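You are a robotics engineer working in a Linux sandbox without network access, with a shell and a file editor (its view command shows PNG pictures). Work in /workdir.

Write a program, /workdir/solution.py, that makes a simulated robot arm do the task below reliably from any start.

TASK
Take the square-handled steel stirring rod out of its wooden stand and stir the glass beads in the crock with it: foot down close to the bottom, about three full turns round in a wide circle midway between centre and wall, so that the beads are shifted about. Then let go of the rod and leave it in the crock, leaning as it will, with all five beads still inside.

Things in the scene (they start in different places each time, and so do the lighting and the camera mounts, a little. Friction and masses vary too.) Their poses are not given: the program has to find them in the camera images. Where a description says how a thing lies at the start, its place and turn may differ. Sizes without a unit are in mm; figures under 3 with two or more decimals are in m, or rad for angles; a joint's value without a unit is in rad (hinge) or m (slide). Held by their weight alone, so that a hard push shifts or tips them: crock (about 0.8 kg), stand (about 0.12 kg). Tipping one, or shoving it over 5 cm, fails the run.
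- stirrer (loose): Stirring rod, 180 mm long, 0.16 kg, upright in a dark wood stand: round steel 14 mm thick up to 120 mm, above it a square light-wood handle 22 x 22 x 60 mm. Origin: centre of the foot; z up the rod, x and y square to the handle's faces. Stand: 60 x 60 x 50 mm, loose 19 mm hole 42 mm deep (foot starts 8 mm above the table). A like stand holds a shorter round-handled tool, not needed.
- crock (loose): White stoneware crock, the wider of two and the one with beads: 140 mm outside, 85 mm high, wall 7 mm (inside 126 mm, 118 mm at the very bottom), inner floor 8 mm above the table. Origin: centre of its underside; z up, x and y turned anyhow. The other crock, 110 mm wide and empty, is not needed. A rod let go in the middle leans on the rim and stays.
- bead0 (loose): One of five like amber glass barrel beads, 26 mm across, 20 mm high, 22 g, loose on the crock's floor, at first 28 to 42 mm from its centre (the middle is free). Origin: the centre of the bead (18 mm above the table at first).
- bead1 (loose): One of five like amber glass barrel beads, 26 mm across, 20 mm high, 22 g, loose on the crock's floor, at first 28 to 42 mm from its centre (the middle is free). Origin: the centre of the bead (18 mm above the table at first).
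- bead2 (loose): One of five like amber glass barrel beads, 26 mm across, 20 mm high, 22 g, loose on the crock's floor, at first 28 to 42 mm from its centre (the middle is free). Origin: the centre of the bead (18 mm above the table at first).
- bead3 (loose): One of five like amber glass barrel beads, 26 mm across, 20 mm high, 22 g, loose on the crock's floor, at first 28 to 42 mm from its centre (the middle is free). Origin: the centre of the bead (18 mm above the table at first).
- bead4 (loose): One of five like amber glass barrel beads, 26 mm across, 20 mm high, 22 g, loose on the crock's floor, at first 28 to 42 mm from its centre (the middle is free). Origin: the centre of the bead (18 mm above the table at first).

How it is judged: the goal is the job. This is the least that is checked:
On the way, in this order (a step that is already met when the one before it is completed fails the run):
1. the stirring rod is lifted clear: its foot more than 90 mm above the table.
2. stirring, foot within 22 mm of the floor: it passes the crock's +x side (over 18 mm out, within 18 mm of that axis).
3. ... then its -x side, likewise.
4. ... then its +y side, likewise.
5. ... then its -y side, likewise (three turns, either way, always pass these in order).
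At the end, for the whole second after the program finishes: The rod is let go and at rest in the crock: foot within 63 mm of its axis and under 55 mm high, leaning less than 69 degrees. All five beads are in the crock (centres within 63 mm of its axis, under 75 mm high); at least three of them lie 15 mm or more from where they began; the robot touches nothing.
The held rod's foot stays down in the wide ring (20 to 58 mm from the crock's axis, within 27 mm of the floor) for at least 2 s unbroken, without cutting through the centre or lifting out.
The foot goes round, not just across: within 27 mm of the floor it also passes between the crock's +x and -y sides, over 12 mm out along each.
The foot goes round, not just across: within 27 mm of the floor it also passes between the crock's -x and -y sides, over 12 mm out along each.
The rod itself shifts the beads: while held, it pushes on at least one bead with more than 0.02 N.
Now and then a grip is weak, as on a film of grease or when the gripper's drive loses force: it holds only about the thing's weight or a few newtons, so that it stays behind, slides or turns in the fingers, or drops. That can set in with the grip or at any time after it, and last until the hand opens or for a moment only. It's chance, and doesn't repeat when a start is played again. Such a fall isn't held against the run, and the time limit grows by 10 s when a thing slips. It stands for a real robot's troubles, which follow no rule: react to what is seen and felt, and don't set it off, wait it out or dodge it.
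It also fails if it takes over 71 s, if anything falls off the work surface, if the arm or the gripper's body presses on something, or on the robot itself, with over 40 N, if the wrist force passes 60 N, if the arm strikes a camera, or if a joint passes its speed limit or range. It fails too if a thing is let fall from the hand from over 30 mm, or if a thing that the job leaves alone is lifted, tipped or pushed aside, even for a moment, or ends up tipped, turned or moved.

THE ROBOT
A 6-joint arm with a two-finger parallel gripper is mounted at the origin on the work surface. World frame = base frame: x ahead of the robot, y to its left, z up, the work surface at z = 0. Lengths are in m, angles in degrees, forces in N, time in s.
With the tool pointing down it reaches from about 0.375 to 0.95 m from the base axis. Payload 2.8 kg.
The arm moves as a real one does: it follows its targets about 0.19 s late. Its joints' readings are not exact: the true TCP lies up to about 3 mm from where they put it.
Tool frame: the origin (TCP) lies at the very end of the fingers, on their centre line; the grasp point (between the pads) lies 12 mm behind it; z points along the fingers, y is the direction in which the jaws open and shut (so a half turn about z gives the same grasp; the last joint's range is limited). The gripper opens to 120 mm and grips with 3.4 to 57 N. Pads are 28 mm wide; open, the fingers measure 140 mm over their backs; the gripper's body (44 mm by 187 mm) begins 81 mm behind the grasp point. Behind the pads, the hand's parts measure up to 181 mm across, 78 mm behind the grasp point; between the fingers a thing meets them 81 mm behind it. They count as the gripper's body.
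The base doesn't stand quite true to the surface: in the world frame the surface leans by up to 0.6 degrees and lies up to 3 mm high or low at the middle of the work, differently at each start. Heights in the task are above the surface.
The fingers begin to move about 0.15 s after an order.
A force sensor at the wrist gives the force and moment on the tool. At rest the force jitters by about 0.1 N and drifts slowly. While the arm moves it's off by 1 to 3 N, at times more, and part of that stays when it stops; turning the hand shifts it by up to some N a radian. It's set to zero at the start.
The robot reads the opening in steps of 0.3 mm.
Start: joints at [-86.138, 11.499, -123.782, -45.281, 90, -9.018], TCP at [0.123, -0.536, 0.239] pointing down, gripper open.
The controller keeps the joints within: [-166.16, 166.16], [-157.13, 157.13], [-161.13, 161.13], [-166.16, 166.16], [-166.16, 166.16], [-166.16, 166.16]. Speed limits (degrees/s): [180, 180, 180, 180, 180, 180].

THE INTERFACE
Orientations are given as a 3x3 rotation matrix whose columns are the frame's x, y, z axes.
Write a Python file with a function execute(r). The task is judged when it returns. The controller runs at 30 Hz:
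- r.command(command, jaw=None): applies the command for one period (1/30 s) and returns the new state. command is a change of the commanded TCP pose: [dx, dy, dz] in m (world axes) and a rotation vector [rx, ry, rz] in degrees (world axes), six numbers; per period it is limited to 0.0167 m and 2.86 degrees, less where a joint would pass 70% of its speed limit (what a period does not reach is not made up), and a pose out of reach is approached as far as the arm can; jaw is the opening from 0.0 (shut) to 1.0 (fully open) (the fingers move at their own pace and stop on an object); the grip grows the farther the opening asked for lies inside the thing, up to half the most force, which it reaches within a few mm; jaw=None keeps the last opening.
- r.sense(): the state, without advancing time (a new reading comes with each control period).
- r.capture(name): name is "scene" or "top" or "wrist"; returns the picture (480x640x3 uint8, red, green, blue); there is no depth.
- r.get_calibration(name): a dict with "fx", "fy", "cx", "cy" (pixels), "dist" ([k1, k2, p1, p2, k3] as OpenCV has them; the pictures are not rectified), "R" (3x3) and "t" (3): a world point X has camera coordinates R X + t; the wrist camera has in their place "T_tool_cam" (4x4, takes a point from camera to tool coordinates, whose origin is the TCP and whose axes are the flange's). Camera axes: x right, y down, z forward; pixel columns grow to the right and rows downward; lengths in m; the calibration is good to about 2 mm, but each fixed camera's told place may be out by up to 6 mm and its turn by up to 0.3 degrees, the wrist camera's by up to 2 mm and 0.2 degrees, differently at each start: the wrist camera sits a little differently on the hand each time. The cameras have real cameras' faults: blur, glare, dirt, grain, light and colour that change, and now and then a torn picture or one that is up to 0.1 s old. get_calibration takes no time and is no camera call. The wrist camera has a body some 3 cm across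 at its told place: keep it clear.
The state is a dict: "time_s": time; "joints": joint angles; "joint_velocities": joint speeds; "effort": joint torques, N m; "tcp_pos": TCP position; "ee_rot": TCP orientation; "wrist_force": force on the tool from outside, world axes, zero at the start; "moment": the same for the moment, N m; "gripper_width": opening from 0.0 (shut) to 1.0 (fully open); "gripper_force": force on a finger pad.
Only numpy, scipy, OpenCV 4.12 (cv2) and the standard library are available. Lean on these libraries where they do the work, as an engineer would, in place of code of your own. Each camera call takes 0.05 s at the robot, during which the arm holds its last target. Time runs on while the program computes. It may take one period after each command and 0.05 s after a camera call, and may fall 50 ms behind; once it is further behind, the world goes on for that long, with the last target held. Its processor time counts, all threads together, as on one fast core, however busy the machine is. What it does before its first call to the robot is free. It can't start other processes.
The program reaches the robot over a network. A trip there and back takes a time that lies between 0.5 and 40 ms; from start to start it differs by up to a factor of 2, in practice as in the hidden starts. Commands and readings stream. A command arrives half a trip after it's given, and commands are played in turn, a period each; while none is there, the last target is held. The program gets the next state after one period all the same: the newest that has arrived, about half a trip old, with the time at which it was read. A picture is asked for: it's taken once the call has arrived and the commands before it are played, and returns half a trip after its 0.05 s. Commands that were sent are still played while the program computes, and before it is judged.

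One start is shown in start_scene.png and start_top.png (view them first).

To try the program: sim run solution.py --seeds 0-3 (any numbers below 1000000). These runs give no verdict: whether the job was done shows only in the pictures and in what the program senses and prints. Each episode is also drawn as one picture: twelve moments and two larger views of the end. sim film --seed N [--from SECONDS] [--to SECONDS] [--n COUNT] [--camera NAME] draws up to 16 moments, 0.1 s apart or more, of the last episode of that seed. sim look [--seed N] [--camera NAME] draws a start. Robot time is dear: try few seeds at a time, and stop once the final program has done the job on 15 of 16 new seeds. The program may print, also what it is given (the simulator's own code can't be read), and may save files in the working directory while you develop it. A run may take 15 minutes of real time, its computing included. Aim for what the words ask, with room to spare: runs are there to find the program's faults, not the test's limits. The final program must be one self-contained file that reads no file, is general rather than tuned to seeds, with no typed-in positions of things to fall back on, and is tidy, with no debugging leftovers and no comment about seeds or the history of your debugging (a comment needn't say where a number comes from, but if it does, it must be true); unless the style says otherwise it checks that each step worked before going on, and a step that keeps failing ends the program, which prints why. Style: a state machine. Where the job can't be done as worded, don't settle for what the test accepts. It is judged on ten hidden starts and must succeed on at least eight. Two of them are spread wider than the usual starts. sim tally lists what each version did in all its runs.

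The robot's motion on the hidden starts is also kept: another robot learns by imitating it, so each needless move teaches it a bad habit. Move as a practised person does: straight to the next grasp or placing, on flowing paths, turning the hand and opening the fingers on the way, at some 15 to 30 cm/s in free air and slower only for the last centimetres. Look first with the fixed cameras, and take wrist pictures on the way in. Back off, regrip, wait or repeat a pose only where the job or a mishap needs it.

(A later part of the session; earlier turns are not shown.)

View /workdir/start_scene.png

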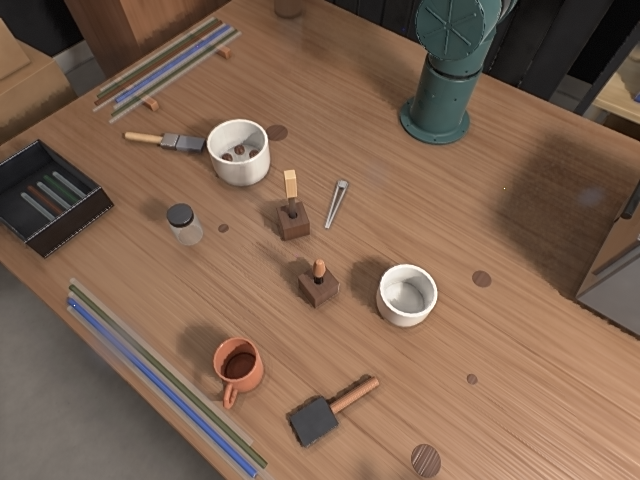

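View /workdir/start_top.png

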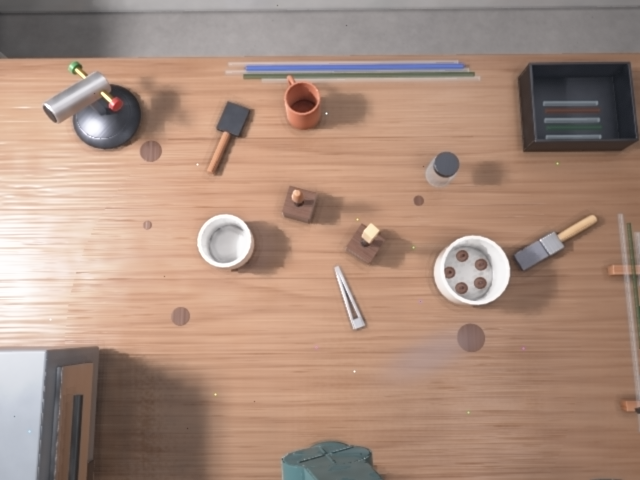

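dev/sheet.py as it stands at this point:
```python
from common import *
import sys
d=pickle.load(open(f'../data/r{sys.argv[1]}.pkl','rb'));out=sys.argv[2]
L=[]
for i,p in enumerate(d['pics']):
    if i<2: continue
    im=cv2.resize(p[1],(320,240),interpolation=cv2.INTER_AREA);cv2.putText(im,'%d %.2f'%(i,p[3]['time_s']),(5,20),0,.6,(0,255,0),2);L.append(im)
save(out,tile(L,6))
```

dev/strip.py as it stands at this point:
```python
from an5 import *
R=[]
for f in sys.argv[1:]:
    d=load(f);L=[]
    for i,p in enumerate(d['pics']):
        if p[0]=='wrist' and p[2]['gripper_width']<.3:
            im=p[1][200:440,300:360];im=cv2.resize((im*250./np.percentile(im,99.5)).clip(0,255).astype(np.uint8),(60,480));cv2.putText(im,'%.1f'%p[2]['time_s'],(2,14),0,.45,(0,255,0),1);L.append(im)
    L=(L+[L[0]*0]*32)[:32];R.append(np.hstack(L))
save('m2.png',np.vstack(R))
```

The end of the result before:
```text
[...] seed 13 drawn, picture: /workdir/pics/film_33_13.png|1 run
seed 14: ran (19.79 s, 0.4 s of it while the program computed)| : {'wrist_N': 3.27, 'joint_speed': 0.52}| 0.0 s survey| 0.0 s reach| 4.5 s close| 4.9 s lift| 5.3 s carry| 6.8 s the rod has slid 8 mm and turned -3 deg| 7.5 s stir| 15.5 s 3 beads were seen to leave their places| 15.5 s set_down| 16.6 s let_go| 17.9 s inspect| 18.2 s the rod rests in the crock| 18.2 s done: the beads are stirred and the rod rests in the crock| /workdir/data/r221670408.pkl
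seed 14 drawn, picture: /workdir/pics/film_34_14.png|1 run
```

```bash
cd /workdir/dev; python3 sheet.py 221521899 m1.png; python3 sheet.py 221505161 m2.png; python3 sheet.py 221625699 m3.png; python3 strip.py 221451030 221670408; mv ../m2.png ../m4.png; python3 sheet.py 221505161 m2.png
```

View /workdir/m1.png

View /workdir/m2.png

View /workdir/m3.png

View /workdir/m4.png

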